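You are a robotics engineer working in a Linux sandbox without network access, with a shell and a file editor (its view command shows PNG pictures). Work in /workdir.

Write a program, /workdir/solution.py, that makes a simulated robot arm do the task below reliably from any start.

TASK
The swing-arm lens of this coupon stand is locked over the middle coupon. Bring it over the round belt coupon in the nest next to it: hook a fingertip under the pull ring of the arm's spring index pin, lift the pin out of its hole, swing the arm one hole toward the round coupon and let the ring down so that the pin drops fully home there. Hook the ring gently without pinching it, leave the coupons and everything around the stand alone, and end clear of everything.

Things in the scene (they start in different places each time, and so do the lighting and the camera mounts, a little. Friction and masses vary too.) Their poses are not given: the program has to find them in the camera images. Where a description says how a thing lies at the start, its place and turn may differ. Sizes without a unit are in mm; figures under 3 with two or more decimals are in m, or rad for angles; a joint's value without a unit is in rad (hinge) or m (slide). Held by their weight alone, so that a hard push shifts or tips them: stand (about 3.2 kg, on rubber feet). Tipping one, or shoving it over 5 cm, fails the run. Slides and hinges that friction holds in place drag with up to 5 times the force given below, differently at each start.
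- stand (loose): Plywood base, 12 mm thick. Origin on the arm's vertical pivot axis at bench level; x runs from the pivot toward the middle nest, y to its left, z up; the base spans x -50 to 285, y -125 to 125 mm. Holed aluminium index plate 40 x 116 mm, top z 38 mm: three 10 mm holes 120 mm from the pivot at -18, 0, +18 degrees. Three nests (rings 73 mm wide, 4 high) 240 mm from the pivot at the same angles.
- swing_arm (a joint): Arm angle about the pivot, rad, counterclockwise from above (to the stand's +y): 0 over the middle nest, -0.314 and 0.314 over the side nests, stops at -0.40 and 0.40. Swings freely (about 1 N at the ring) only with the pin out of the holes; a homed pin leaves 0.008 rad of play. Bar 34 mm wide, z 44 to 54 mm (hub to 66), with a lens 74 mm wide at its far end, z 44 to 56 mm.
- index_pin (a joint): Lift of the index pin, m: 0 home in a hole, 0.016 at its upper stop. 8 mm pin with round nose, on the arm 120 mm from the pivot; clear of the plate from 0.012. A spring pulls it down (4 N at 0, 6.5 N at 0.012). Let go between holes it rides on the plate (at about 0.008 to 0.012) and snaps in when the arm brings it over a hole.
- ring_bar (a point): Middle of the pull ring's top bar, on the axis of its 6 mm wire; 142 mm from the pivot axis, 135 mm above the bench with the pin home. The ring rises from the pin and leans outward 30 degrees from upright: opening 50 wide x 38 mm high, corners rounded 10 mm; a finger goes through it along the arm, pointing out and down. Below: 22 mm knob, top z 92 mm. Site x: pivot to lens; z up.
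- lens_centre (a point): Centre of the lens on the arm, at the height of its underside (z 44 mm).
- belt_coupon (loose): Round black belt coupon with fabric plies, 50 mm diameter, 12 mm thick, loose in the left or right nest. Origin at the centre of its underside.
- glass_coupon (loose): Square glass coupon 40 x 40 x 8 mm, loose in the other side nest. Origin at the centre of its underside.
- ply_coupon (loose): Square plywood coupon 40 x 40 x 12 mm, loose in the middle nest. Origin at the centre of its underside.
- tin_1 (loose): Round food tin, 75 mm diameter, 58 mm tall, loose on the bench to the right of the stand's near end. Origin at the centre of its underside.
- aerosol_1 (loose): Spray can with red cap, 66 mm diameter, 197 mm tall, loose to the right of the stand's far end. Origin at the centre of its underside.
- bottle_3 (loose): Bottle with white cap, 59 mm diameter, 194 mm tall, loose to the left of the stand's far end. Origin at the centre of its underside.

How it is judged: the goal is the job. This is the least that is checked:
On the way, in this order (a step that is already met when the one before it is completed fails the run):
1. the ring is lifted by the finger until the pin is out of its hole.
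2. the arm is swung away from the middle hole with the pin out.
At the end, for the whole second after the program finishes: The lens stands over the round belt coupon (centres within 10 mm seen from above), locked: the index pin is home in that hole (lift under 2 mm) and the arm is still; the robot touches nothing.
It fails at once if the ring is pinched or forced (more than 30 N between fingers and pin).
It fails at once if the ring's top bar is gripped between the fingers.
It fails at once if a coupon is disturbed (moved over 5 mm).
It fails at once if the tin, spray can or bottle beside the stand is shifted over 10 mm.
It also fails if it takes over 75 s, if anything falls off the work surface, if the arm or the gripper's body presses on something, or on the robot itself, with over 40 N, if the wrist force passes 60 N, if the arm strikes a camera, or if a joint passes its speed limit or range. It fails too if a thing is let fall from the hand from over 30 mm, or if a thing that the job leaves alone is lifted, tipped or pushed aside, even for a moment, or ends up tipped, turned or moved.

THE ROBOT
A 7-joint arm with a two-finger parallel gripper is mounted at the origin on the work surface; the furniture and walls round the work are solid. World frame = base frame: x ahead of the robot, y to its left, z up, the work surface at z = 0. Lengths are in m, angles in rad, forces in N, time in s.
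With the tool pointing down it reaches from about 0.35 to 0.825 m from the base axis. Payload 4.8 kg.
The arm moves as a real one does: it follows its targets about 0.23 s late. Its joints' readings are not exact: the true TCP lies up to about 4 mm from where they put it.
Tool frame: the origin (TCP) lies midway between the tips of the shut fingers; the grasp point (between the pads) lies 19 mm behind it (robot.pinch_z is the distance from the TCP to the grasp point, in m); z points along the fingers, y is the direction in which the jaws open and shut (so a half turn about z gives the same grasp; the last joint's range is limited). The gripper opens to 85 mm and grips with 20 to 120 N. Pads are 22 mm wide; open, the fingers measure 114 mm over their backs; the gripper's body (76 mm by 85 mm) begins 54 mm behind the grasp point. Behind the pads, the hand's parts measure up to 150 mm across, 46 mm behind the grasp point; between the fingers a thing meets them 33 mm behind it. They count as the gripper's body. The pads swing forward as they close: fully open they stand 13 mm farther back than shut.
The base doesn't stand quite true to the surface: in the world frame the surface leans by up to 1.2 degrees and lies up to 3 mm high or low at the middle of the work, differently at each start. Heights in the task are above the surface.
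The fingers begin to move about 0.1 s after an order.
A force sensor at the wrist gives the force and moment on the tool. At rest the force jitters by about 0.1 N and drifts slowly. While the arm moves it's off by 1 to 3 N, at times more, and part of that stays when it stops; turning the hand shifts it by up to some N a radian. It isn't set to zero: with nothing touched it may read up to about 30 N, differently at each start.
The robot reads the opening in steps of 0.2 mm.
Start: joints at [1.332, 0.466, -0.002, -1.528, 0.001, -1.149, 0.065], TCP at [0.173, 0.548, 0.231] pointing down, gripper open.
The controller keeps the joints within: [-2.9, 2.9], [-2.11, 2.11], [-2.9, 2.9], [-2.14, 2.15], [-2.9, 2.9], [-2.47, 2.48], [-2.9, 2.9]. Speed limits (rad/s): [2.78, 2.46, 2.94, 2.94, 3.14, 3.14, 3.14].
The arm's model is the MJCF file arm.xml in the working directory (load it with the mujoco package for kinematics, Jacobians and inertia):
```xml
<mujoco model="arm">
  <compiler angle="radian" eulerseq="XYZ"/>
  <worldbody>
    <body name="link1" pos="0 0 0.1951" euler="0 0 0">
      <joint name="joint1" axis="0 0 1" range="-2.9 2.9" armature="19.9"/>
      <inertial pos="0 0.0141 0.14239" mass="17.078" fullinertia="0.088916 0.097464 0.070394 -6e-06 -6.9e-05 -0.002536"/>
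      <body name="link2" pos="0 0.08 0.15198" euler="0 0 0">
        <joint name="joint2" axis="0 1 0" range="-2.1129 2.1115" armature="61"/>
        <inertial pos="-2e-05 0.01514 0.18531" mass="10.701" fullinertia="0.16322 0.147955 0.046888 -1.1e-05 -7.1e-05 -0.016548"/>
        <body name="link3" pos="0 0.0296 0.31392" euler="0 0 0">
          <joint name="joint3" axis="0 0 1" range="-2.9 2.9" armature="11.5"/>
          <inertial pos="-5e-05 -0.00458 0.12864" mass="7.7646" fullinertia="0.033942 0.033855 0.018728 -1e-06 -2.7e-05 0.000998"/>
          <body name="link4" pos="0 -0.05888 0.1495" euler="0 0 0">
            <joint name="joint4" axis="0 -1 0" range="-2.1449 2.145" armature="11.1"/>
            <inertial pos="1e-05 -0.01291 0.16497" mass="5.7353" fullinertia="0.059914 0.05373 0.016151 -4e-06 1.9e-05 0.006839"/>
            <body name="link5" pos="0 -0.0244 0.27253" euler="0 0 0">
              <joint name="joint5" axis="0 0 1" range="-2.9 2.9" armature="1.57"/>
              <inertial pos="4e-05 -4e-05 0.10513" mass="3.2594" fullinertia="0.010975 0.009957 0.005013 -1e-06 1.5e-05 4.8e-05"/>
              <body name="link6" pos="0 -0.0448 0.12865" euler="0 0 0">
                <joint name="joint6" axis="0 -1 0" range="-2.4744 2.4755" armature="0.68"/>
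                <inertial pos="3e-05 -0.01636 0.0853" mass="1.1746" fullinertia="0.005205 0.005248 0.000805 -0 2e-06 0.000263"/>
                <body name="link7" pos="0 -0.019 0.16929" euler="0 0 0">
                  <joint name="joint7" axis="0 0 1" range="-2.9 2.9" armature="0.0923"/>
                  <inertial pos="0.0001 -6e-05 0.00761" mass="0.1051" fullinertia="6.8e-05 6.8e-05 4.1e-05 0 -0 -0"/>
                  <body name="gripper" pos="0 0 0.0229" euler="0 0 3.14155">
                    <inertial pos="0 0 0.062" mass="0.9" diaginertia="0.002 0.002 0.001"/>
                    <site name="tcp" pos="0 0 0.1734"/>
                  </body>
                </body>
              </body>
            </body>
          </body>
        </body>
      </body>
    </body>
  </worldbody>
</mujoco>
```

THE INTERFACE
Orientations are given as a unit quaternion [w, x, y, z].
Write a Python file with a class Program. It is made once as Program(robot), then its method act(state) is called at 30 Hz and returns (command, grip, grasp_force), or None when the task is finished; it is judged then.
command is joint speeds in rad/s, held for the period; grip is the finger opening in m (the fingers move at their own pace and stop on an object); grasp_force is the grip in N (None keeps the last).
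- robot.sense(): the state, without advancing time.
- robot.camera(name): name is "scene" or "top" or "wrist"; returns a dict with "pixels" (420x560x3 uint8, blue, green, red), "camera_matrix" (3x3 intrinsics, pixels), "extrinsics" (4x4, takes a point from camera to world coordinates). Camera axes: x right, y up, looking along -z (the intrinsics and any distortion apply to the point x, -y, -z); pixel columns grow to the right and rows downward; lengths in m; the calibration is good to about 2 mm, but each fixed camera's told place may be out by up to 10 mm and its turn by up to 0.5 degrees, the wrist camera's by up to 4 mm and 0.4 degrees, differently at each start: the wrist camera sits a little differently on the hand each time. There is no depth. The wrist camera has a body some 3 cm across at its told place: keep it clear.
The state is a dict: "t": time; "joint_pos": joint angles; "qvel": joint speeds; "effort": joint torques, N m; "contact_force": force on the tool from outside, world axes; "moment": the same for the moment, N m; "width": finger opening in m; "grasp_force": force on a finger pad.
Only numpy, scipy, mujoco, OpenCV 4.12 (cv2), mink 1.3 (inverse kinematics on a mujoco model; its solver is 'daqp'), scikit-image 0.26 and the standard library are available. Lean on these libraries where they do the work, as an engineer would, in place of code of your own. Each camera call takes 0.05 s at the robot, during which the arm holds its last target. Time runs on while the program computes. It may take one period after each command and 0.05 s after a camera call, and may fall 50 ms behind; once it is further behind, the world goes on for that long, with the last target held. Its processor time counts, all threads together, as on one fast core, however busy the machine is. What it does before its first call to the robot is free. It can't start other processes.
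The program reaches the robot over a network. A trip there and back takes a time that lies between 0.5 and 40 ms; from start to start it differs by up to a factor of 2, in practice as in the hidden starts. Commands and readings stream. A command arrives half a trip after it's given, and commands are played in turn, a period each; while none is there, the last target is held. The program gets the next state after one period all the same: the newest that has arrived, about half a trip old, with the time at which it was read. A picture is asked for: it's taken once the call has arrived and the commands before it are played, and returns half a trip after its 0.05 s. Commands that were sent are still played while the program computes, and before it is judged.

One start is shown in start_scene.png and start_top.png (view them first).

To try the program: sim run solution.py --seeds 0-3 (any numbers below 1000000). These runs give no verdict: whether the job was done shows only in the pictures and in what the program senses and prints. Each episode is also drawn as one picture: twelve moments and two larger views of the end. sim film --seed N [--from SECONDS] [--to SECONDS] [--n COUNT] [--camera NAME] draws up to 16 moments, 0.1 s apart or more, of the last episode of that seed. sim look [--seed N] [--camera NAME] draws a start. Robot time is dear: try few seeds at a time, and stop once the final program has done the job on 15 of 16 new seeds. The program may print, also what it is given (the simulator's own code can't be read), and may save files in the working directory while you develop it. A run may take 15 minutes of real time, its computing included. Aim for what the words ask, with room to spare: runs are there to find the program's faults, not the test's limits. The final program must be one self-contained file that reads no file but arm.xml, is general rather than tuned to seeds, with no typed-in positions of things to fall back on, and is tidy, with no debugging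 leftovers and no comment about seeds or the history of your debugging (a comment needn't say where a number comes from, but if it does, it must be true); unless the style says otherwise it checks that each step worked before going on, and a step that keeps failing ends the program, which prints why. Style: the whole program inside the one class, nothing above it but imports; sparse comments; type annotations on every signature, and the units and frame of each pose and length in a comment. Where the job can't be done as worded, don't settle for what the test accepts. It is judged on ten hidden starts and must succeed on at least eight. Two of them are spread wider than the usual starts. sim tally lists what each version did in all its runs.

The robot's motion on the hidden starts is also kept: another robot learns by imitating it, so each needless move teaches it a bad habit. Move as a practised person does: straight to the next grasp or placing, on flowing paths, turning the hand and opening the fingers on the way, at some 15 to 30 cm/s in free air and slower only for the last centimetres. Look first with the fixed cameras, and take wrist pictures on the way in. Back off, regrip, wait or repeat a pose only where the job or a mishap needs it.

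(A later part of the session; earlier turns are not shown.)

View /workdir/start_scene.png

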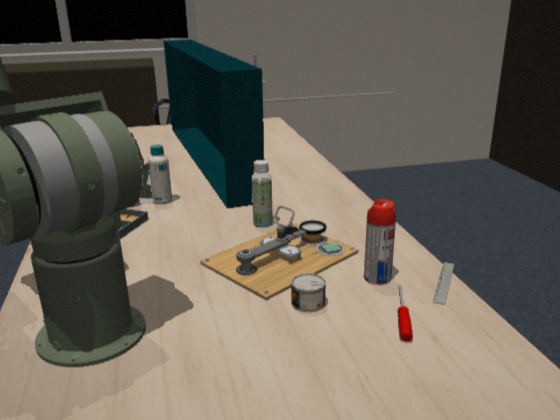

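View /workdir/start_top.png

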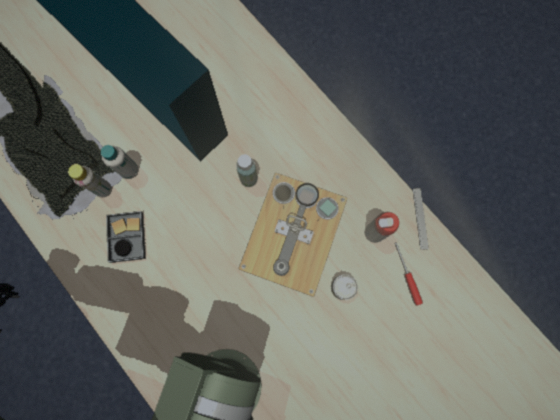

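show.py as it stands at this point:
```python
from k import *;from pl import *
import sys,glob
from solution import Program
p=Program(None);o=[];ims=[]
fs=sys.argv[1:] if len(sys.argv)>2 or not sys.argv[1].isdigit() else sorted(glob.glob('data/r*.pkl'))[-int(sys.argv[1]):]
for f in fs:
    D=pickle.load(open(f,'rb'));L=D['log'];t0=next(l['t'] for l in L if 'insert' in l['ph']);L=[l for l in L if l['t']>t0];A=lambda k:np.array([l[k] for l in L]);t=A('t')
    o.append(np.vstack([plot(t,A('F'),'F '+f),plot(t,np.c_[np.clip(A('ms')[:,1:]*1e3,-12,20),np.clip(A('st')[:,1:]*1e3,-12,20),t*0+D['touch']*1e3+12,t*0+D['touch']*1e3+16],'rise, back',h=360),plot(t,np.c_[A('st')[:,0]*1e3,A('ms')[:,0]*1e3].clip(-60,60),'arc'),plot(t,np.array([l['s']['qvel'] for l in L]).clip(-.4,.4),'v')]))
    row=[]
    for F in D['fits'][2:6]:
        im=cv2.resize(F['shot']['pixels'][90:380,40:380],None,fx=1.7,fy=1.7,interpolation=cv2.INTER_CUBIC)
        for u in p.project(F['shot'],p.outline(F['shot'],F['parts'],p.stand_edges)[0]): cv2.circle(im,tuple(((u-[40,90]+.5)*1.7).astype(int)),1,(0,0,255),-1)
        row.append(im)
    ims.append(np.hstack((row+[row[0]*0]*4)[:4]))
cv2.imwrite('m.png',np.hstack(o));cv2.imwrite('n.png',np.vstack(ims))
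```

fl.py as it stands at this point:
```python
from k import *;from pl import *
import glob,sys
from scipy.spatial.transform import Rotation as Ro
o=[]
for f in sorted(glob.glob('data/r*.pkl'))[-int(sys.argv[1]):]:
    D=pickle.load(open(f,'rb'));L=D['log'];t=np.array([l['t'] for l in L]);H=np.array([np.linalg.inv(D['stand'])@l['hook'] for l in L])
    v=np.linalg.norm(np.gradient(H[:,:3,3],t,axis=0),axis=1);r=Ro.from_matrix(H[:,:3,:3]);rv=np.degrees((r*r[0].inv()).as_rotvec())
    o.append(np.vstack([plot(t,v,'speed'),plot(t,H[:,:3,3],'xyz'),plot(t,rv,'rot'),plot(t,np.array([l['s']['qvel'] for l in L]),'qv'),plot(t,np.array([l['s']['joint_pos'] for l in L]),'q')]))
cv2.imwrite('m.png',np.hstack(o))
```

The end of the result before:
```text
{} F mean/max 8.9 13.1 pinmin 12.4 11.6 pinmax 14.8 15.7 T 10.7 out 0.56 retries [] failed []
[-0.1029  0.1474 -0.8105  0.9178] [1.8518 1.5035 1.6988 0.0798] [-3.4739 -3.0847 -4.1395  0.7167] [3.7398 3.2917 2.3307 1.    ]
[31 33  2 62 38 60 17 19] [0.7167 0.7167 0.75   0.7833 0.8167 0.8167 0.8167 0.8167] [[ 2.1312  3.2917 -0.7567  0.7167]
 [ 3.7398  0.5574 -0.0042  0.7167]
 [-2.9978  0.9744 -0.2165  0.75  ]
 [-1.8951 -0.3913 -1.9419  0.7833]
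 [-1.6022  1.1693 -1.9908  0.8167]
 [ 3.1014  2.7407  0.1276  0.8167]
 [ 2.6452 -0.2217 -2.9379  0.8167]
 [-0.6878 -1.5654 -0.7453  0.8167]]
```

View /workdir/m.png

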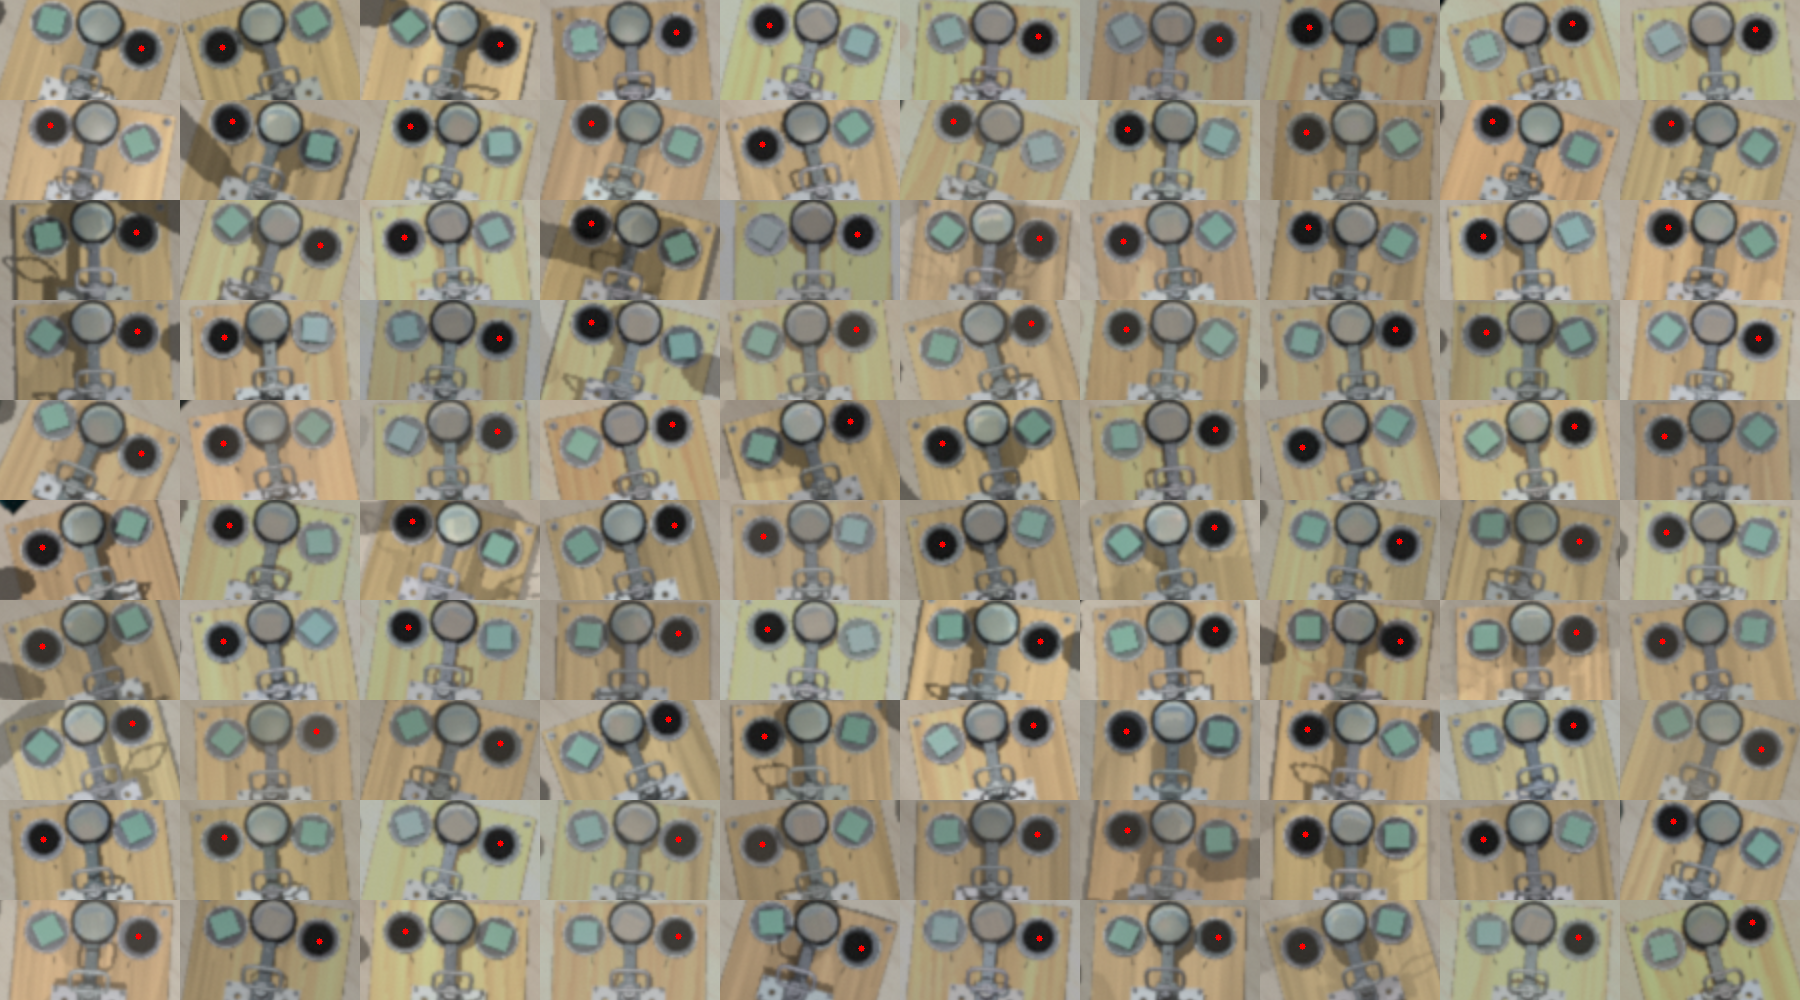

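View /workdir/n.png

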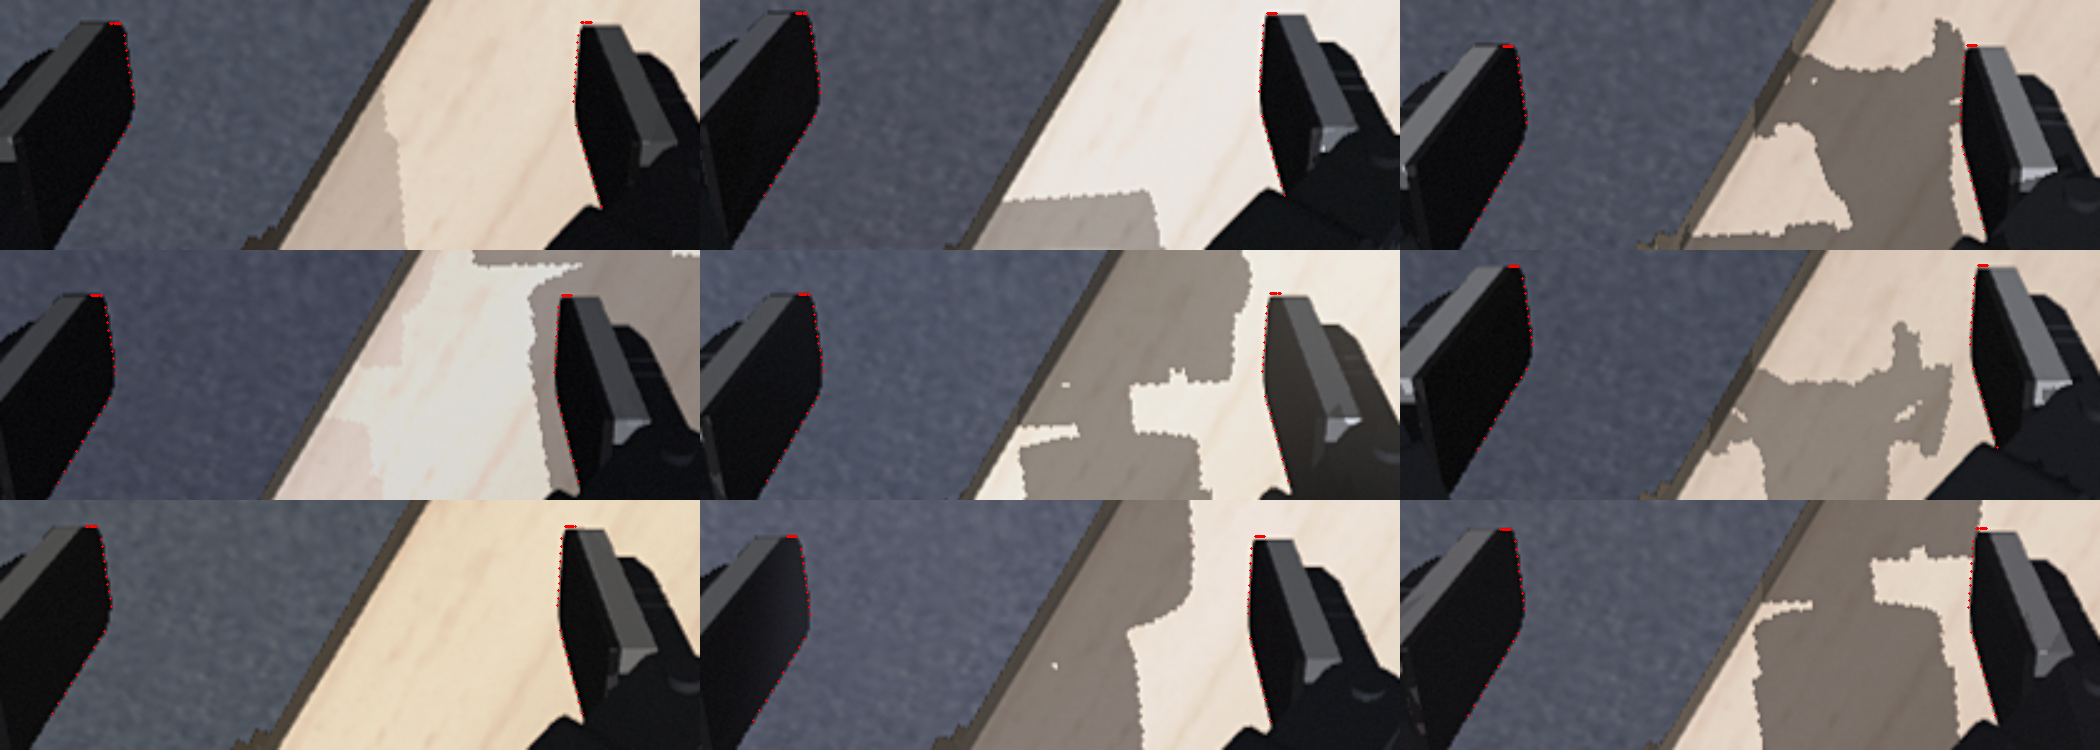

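```bash
cd /workdir; cat solution.py devtail.py > dev.py; sim run dev.py --seeds 23-24 | grep -v drawn; sim run dev.py --seeds 36 | grep -v drawn; python show.py 3; cp m.png m2.png; python fl.py 3; sed -n 1,345p solution.py; awk 'length>120{print FILENAME": "FNR}' solution.py
```

View /workdir/m2.png

View /workdir/m.png

```text
seed 23: ran (12.27 s)
  peaks (forces smoothed over 0.04 s; joint_speed as a share of its limit): {'wrist_N': 7.71, 'joint_speed': 0.49}
  printed:
    inspect t=7.92 angle-target -0.0951 lift 15.3 slip -1.2 sup 0.71
    inspect t=8.28 angle-target -0.0206 lift 15.4 slip -1.1 sup 0.71
    inspect t=9.54 angle-target 0.0029 lift 1.0 slip -2.0 sup 0.73
    inspect t=10.90 angle-target 0.0032 lift 0.2 slip -1.7 sup 0.82
    Done: the lens is locked over the belt coupon.
    data/r921963118.pkl pitch 49 target 0.31 touch 1.4 pad [-0.7  0.9 -4.1] sup [0.87, 0.84, 0.83, 0.71, 0.71, 0.73, 0.82]
seed 24: ran (12.25 s)
  peaks (forces smoothed over 0.04 s; joint_speed as a share of its limit): {'wrist_N': 8.98, 'joint_speed': 0.39}
  printed:
    inspect t=7.78 angle-target 0.1427 lift 14.0 slip -3.7 sup 0.71
    inspect t=8.32 angle-target 0.0274 lift 14.3 slip -5.3 sup 0.67
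    inspect t=9.52 angle-target -0.0021 lift 1.3 slip -5.2 sup 0.64
    inspect t=10.88 angle-target -0.0024 lift 0.7 slip -3.6 sup 0.82
    Done: the lens is locked over the belt coupon.
    data/r921963220.pkl pitch 52 target -0.31 touch 1.0 pad [ 3.  -2.4  0.4] sup [0.95, 0.81, 0.83, 0.71, 0.67, 0.64, 0.82]
2 run
seed 36: ran (12.24 s)
  peaks (forces smoothed over 0.04 s; joint_speed as a share of its limit): {'wrist_N': 8.68, 'joint_speed': 0.48}
  printed:
    inspect t=7.87 angle-target -0.1173 lift 15.9 slip 1.6 sup 0.68
    inspect t=8.29 angle-target -0.0302 lift 15.9 slip 2.6 sup 0.70
    inspect t=9.52 angle-target -0.0039 lift 1.3 slip 2.1 sup 0.69
    inspect t=10.88 angle-target -0.0047 lift 0.7 slip 3.4 sup 0.79
    Done: the lens is locked over the belt coupon.
    data/r921965363.pkl pitch 46 target 0.31 touch 1.0 pad [0.3 2.  1.2] sup [0.98, 0.82, 0.82, 0.68, 0.7, 0.69, 0.79]
1 run
from collections import deque
from collections.abc import Callable, Iterator
from typing import Any

import cv2
import mink
import mujoco
import numpy as np
from scipy.interpolate import BSpline, make_interp_spline
from scipy.optimize import least_squares
from scipy.spatial.transform import Rotation, Slerp


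class Program:
    """Index the swing arm with the left fingertip of the open gripper as a hook.

    Units are m, rad, N and s unless marked. Poses are 4x4 matrices.
    Stand frame: origin on the pivot at bench level, x toward the middle nest, z up.
    Hook frame: tool axes, origin where the axis of the ring's top bar lies when hooked.
    A station (arc, rise, back) places the hook relative to the top bar's starting place:
    along its circle about the pivot, straight up, and backward along the finger.
    """

    PERIOD = 1 / 30
    OPENING = 0.085
    TRIES = 3

    RING_RADIUS, RING_HEIGHT = 0.142, 0.135  # m, top bar in the stand frame, pin home
    NEST_RADIUS = 0.240  # m from the pivot
    HOLE_STEP = np.radians(18)
    PIN_CLEAR, PIN_CARRY = 0.012, 0.014  # m of pin lift
    PIN_HOME = 0.004  # m of lift seen; a pin that hangs on the plate stands at 0.008 or more

    HOOK = np.array([0.014, -0.0467, -0.0272])  # m, hook origin in the tool frame
    FLATTEST = np.radians(42)  # finger below the horizontal
    GAP = 0.005  # m between finger and bar on the way in and out
    ENTRY, SEATED = 0.027, -0.005  # m of station back: before the ring, and through it
    SLIP = 0.004  # m the finger is drawn back during a loaded move, so that it cannot wedge
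    CRUISE_HEIGHT = 0.275  # m, hook in the stand frame, above the bottles

    TOUCH, BUMP, FIRM, TOO_HARD = 2.3, 7.0, 11.0, 20.0  # N

    POSTURE = np.array([0.1, 0.85, -0.75, -1.95, 2.0, -0.8, -2.0])  # rad, wrist turned for close reach
    ELBOW_PLANNED, ELBOW_ALLOWED = -2.05, -2.10  # rad, tightest fold
    SPEED_LIMIT = 0.7 * np.array([2.78, 2.46, 2.94, 2.94, 3.14, 3.14, 3.14])  # rad/s
    # Servo figures fitted to logged efforts: friction over stiffness (rad), integral rate (1/s),
    # and the steady gap between summed commands and readings (rad).
    FRICTION = np.array([3.6, 3.8, 3.0, 5.6, 4.7, 4.1, 1.8]) * 1e-3
    INTEGRAL_RATE = 4.0
    SERVO_OFFSET = np.array([0.0, -0.7, 0.0, 0.7, 0.0, 0.0, 0.0]) * 1e-3

    BASE, ARM, PIN = 0, 1, 2
    PLYWOOD, BRIGHT = 0, 1

    def __init__(self, robot: Any) -> None:
        cv2.setNumThreads(1)
        self.robot = robot
        model = mujoco.MjModel.from_xml_path("arm.xml")
        model.site("tcp").pos += self.HOOK
        model.site("tcp").sameframe = 0
        self.arm = mink.Configuration(model)
        # Pitch only rolls the finger round the bar, so it may give way to reach and posture.
        self.hook_task = mink.FrameTask("tcp", "site", 1.0, [0.3, 0.04, 0.3])
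        self.posture_task = mink.PostureTask(model, 2e-3 * np.array([1, 1, 6, 1, 1, 1, 1]))
        self.limits = {}
        for fold in (self.ELBOW_PLANNED, self.ELBOW_ALLOWED):
            model.joint("joint4").range[0] = fold
            self.limits[fold] = [mink.ConfigurationLimit(model)]

        self.templates = self.stand_templates()
        self.stand_edges = self.model_stand()
        self.pad_edges = self.model_pads()

        self.state: dict[str, Any] = {}
        self.forces: deque[np.ndarray] = deque(maxlen=6)
        self.force_zero = np.zeros(3)
        self.joints = self.sent = self.posture = np.zeros(7)
        self.heading, self.boost = np.zeros(7), np.zeros(7)
        self.stand = self.frame = np.eye(4)  # stand in the world: as last seen, and as steered by
        self.mount = self.mount_fix = np.eye(4)  # wrist camera in the hook frame, and its correction
        self.station = np.zeros(3)
        self.speed = self.pitch = self.target = 0.0
        self.touch = self.resting_lift = 0.0  # m: rise at which the homed ring is met; lift of the free pin
        self.script = self.run()

    def act(self, state: dict[str, Any]) -> tuple[np.ndarray, float, None] | None:
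        self.state = state
        self.forces.append(np.asarray(state["contact_force"]))
        try:
            next(self.script)
        except StopIteration:
            return None
        except RuntimeError as reason:
            print(f"Stopped: {reason}")
            return None
        return self.joint_speeds(), self.OPENING, None

    # The job

    def run(self) -> Iterator[None]:
        self.joints = np.array(self.state["joint_pos"])
        self.sent = self.joints + self.SERVO_OFFSET
        self.survey()
        self.calibrate_wrist_camera()
        yield from self.approach()
        yield from self.insert()
        try:
            yield from self.index_arm()
        except RuntimeError:
            yield from self.withdraw()
            raise
        yield from self.withdraw()
        if not self.locked(*self.inspect()[:2]):
            raise RuntimeError("the arm did not stay locked over the belt coupon")
        print("Done: the lens is locked over the belt coupon.")

    def approach(self) -> Iterator[None]:
        """Fly to the mouth of the ring, refining the stand's pose on the way down."""
        posture = self.choose_posture()
        entry = self.hook_pose(self.clear_station(0.0, self.ENTRY))
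        start = self.hook_in_world(self.joints)[:3, 3]
        above = self.apply(self.frame, np.r_[entry[:2, 3], self.CRUISE_HEIGHT])
        bend = (start + above) / 2  # m, world; pushed out so that the path goes round the base
        bend[:2] *= (np.hypot(*start[:2]) + np.hypot(*above[:2])) / 2 / np.hypot(*bend[:2])
        corners = self.apply(np.linalg.inv(self.frame), np.array([start, bend, above]))
        knot = max(0.5, 1 - 0.14 / np.linalg.norm(above - bend))
        path = BSpline([0, 0, 0, knot, 1, 1, 1], np.vstack([corners, entry[:3, 3]]), 2)

        due = [0.13, 0.03]  # m of path left at each picture
        search, misses = 0.04, 0
        for left in self.sweep(path, entry, posture, 0.28, 0.045):
            yield
            if due and left < due[0]:
                if self.locate(search):
                    due, search = due[1:], 0.015
                elif (misses := misses + 1) == self.TRIES:
                    raise RuntimeError("the wrist camera cannot make out the stand")
        self.station = self.clear_station(0.0, self.ENTRY)

    def insert(self) -> Iterator[None]:
        """Slide the fingertip through the ring, under its top bar."""
        for _ in range(self.TRIES):
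            self.zero_force()
            for _ in self.glide(self.clear_station(0.0, self.SEATED), 0.05):
                yield
                if np.linalg.norm(self.load()) > self.BUMP:
                    break
            else:
                return
            yield from self.glide(self.clear_station(0.0, self.ENTRY), 0.05)
            yield from self.hold(0.3)
            self.locate(0.02)
        raise RuntimeError("the finger keeps bumping into the ring")

    def index_arm(self) -> Iterator[None]:
        """Lift, swing and let down until the pin is home in the target hole."""
        for tries_left in reversed(range(self.TRIES)):
            trouble = "the pin does not drop into the target hole"
            try:
                yield from self.lift()
                yield from self.swing()
            except RuntimeError as reason:
                trouble = str(reason)
            yield from self.lower()
            angle, lift, _ = self.inspect()
            if self.locked(angle, lift):
                return
            if not tries_left:
                raise RuntimeError(trouble)
            print(f"Trying again: {trouble}")
            self.resting_lift = lift if lift > self.PIN_HOME else 0.0
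            yield from self.glide(self.clear_station(angle * self.RING_RADIUS, self.SEATED), 0.03)

    def lift(self) -> Iterator[None]:
        """Raise the ring to the carrying height, measured from where the homed ring is felt."""
        if not self.resting_lift:
            if np.linalg.norm(self.load()) < self.TOUCH:
                self.zero_force()
            for _ in self.glide(np.array([self.station[0], 0.014, self.station[2]]), 0.018):
                yield
                if self.load()[2] > self.TOUCH:
                    break
            else:
                raise RuntimeError("the finger finds no ring to lift")
            self.touch = self.measured_station()[1]
        yield from self.carry(np.array([self.station[0], self.touch + self.PIN_CARRY, self.station[2] + self.SLIP / 2]), 0.02)
        for _ in self.hold(0.6):
            if self.measured_station()[1] - self.touch > self.PIN_CLEAR and self.load()[2] > self.TOUCH:
                return
            yield
        raise RuntimeError("the pin does not come out of its hole")

    def swing(self) -> Iterator[None]:
        """Carry the ring to the target hole, making up for its sliding on the finger."""
        goal = np.array([self.target * self.RING_RADIUS, self.station[1], self.station[2] + self.SLIP])
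        look_due = abs(goal[0] - self.station[0]) > 0.02
        for _ in self.carry(goal, 0.04):
            yield
            if look_due and abs(goal[0] - self.station[0]) < 0.007:
                goal[0], look_due = self.arc_for_target(), False
        for _ in range(self.TRIES):
            arc = self.arc_for_target()
            step = abs(arc - self.station[0])
            if step > 0.0007:
                yield from self.carry(np.array([arc, self.station[1], self.station[2] + 0.1 * step]), 0.03)
            if step < 0.005:
                return
        raise RuntimeError("the arm does not settle over the target hole")

    def arc_for_target(self) -> float:
        """The hook's arc (m) that will bring the pin over the target hole, from a wrist picture."""
        angle, _, hook_arc = self.inspect()
        if angle / self.target < 0.3:
            raise RuntimeError("the arm does not follow the finger")
        sliding = np.clip(hook_arc / (angle * self.RING_RADIUS) - 1, 0.0, 0.3)
        return hook_arc + (self.target - angle) * self.RING_RADIUS * (1 + sliding / 2)

    def lower(self) -> Iterator[None]:
        """Let the ring down and go on until the finger is just clear of wherever it comes to rest."""
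        gap = self.GAP / np.cos(self.pitch)
        goal = np.array([self.station[0], self.touch - gap, self.station[2] + self.SLIP])
        last_loaded = self.measured_station()[1]
        for _ in self.glide(goal, 0.025):
            yield
            if self.load()[2] > self.TOUCH:
                last_loaded = self.measured_station()[1]
            goal[1] = self.touch - gap
            if max(self.load(age)[2] for age in range(3)) < self.TOUCH:
                goal[1] = min(self.station[1], max(last_loaded, self.touch) - gap)

    def withdraw(self) -> Iterator[None]:
        """Draw the finger out along itself and curve up, away from the ring."""
        out = np.r_[self.station[:2], 0.05]
        poses = [self.hook_pose(s) for s in (self.station, out, out + [0, 0.065, 0])]
        path = BSpline([0, 0, 0, 1, 1, 1], [pose[:3, 3] for pose in poses], 2)
        for _ in self.sweep(path, poses[-1], self.posture, 0.15, 0.0):
            yield
            if np.linalg.norm(self.load()) > self.FIRM:
                raise RuntimeError("the finger is caught on the way out")
        yield from self.hold(0.2)

    def locked(self, angle: float, lift: float) -> bool:
        return abs(angle - self.target) < 0.015 and lift < self.PIN_HOME

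    # Motion

    def choose_posture(self) -> np.ndarray:
        """Set the flattest pitch the elbow allows at both holes; return the joints at the entry."""
        self.pitch, joints = self.FLATTEST, self.POSTURE
        for arc in 2 * (self.target * self.RING_RADIUS, 0.0):
            entry = self.frame @ self.hook_pose(self.clear_station(arc, self.ENTRY))
            joints = self.solve(entry, joints, joints, self.ELBOW_PLANNED, 15)
            reached = self.hook_in_world(joints)
            self.pitch = max(self.pitch, np.arcsin(-reached[2, 2]))
        if np.linalg.norm(reached[:3, 3] - entry[:3, 3]) > 0.003:
            raise RuntimeError("the ring is out of reach")
        return joints

    def clear_station(self, arc: float, back: float) -> np.ndarray:
        """Station (m) with the finger just clear of the underside of the resting bar."""
        return np.array([arc, self.resting_lift - self.GAP / np.cos(self.pitch), back])

    def hook_pose(self, station: np.ndarray) -> np.ndarray:
        """Hook pose in the stand frame (m) at a station."""
        arc, rise, back = station
        return (self.pose(turn=(0, 0, arc / self.RING_RADIUS))
                @ self.pose((self.RING_RADIUS, 0, self.RING_HEIGHT + rise), (0, np.pi / 2 + self.pitch, 0))
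                @ self.pose((0, 0, -back), (0, 0, np.pi)))

    def station_of(self, hook: np.ndarray) -> np.ndarray:
        """Station (m) of a hook pose in the world."""
        x, y, z = self.apply(np.linalg.inv(self.frame), hook[:3, 3])
        back = (self.RING_RADIUS - np.hypot(x, y)) / np.cos(self.pitch)
        return np.array([np.arctan2(y, x) * self.RING_RADIUS, z - self.RING_HEIGHT - back * np.sin(self.pitch), back])

    def measured_station(self) -> np.ndarray:
        return self.station_of(self.hook_in_world(self.state["joint_pos"]))

    def sweep(self, path: BSpline, goal: np.ndarray, posture: np.ndarray,
              cruise: float, arrival: float) -> Iterator[float]:
        """Follow a path (m, stand frame), turning to the goal pose; yields the distance left."""
        points = path(np.linspace(0, 1, 200))
        along = np.r_[0, np.cumsum(np.linalg.norm(np.diff(points, axis=0), axis=1))]
        pose = np.linalg.inv(self.frame) @ self.hook_in_world(self.joints)
        turn = Slerp([0, 1], Rotation.from_matrix([pose[:3, :3], goal[:3, :3]]))
        postures = self.joints, posture
        done = 0.0
        while done < along[-1]:
            braking = np.sqrt(arrival ** 2 + 0.45 * (along[-1] - done))
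            self.speed = min(self.speed + 0.6 * self.PERIOD, cruise, braking)
            done = min(done + self.speed * self.PERIOD, along[-1])
            share = done / along[-1]
            pose[:3, :3] = turn(share).as_matrix()
            pose[:3, 3] = [np.interp(done, along, axis) for axis in points.T]
            self.posture = postures[0] + share * (postures[1] - postures[0])
            self.steer(pose)
            yield along[-1] - done

    def glide(self, goal: np.ndarray, cruise: float) -> Iterator[None]:
        """Go straight to a station (m), which the caller may shift on the way."""
        while (left := np.linalg.norm(goal - self.station)) > 1e-6:
            # A soft start gives reversing joints time to break free together.
            self.speed = min(1.2 * self.speed + 0.0008, cruise, np.sqrt(0.2 * left))
            self.station = self.station + (goal - self.station) * min(1.0, self.speed * self.PERIOD / left)
            self.steer(self.hook_pose(self.station))
            yield
        self.speed = 0.0

    def carry(self, goal: np.ndarray, cruise: float) -> Iterator[None]:
        """Glide with the ring on the finger, easing off if it meets its stop or wedges."""
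        for _ in self.glide(goal, cruise):
            yield
            load = self.load()
            if np.linalg.norm(load) > self.TOO_HARD:
                raise RuntimeError("the ring resists")
            excess = np.maximum([0.0, load[2] - self.FIRM, load[0] - self.BUMP], 0.0)
            relief = excess * [0.0, -0.001, 0.002] * self.PERIOD
            goal += relief
            self.station = self.station + relief

    def hold(self, seconds: float) -> Iterator[None]:
        for _ in range(round(seconds / self.PERIOD)):
            yield

    def steer(self, pose: np.ndarray) -> None:
        """Aim the joints at a hook pose in the stand frame, easing in any new estimate of that frame."""
        change = np.linalg.inv(self.frame) @ self.stand
        self.frame = self.frame @ self.pose(0.2 * change[:3, 3], 0.2 * Rotation.from_matrix(change[:3, :3]).as_rotvec())
        self.joints = self.solve(self.frame @ pose, self.joints, self.posture, self.ELBOW_ALLOWED, 4)

    def solve(self, pose: np.ndarray, joints: np.ndarray, posture: np.ndarray, fold: float, steps: int) -> np.ndarray:
        """Joints that put the hook at a world pose."""
        self.arm.update(joints)
        self.hook_task.set_target(mink.SE3.from_matrix(pose))
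        self.posture_task.set_target(posture)
        for _ in range(steps):
            step = mink.solve_ik(self.arm, [self.hook_task, self.posture_task], 1.0, "daqp", 1e-5,
                                 limits=self.limits[fold])
            self.arm.integrate_inplace(step, 1.0)
        return self.arm.q.copy()

    def hook_in_world(self, joints: np.ndarray) -> np.ndarray:
        self.arm.update(joints)
        return self.arm.get_transform_frame_to_world("tcp", "site").as_matrix()

solution.py: 186
solution.py: 390
solution.py: 463
solution.py: 572
```

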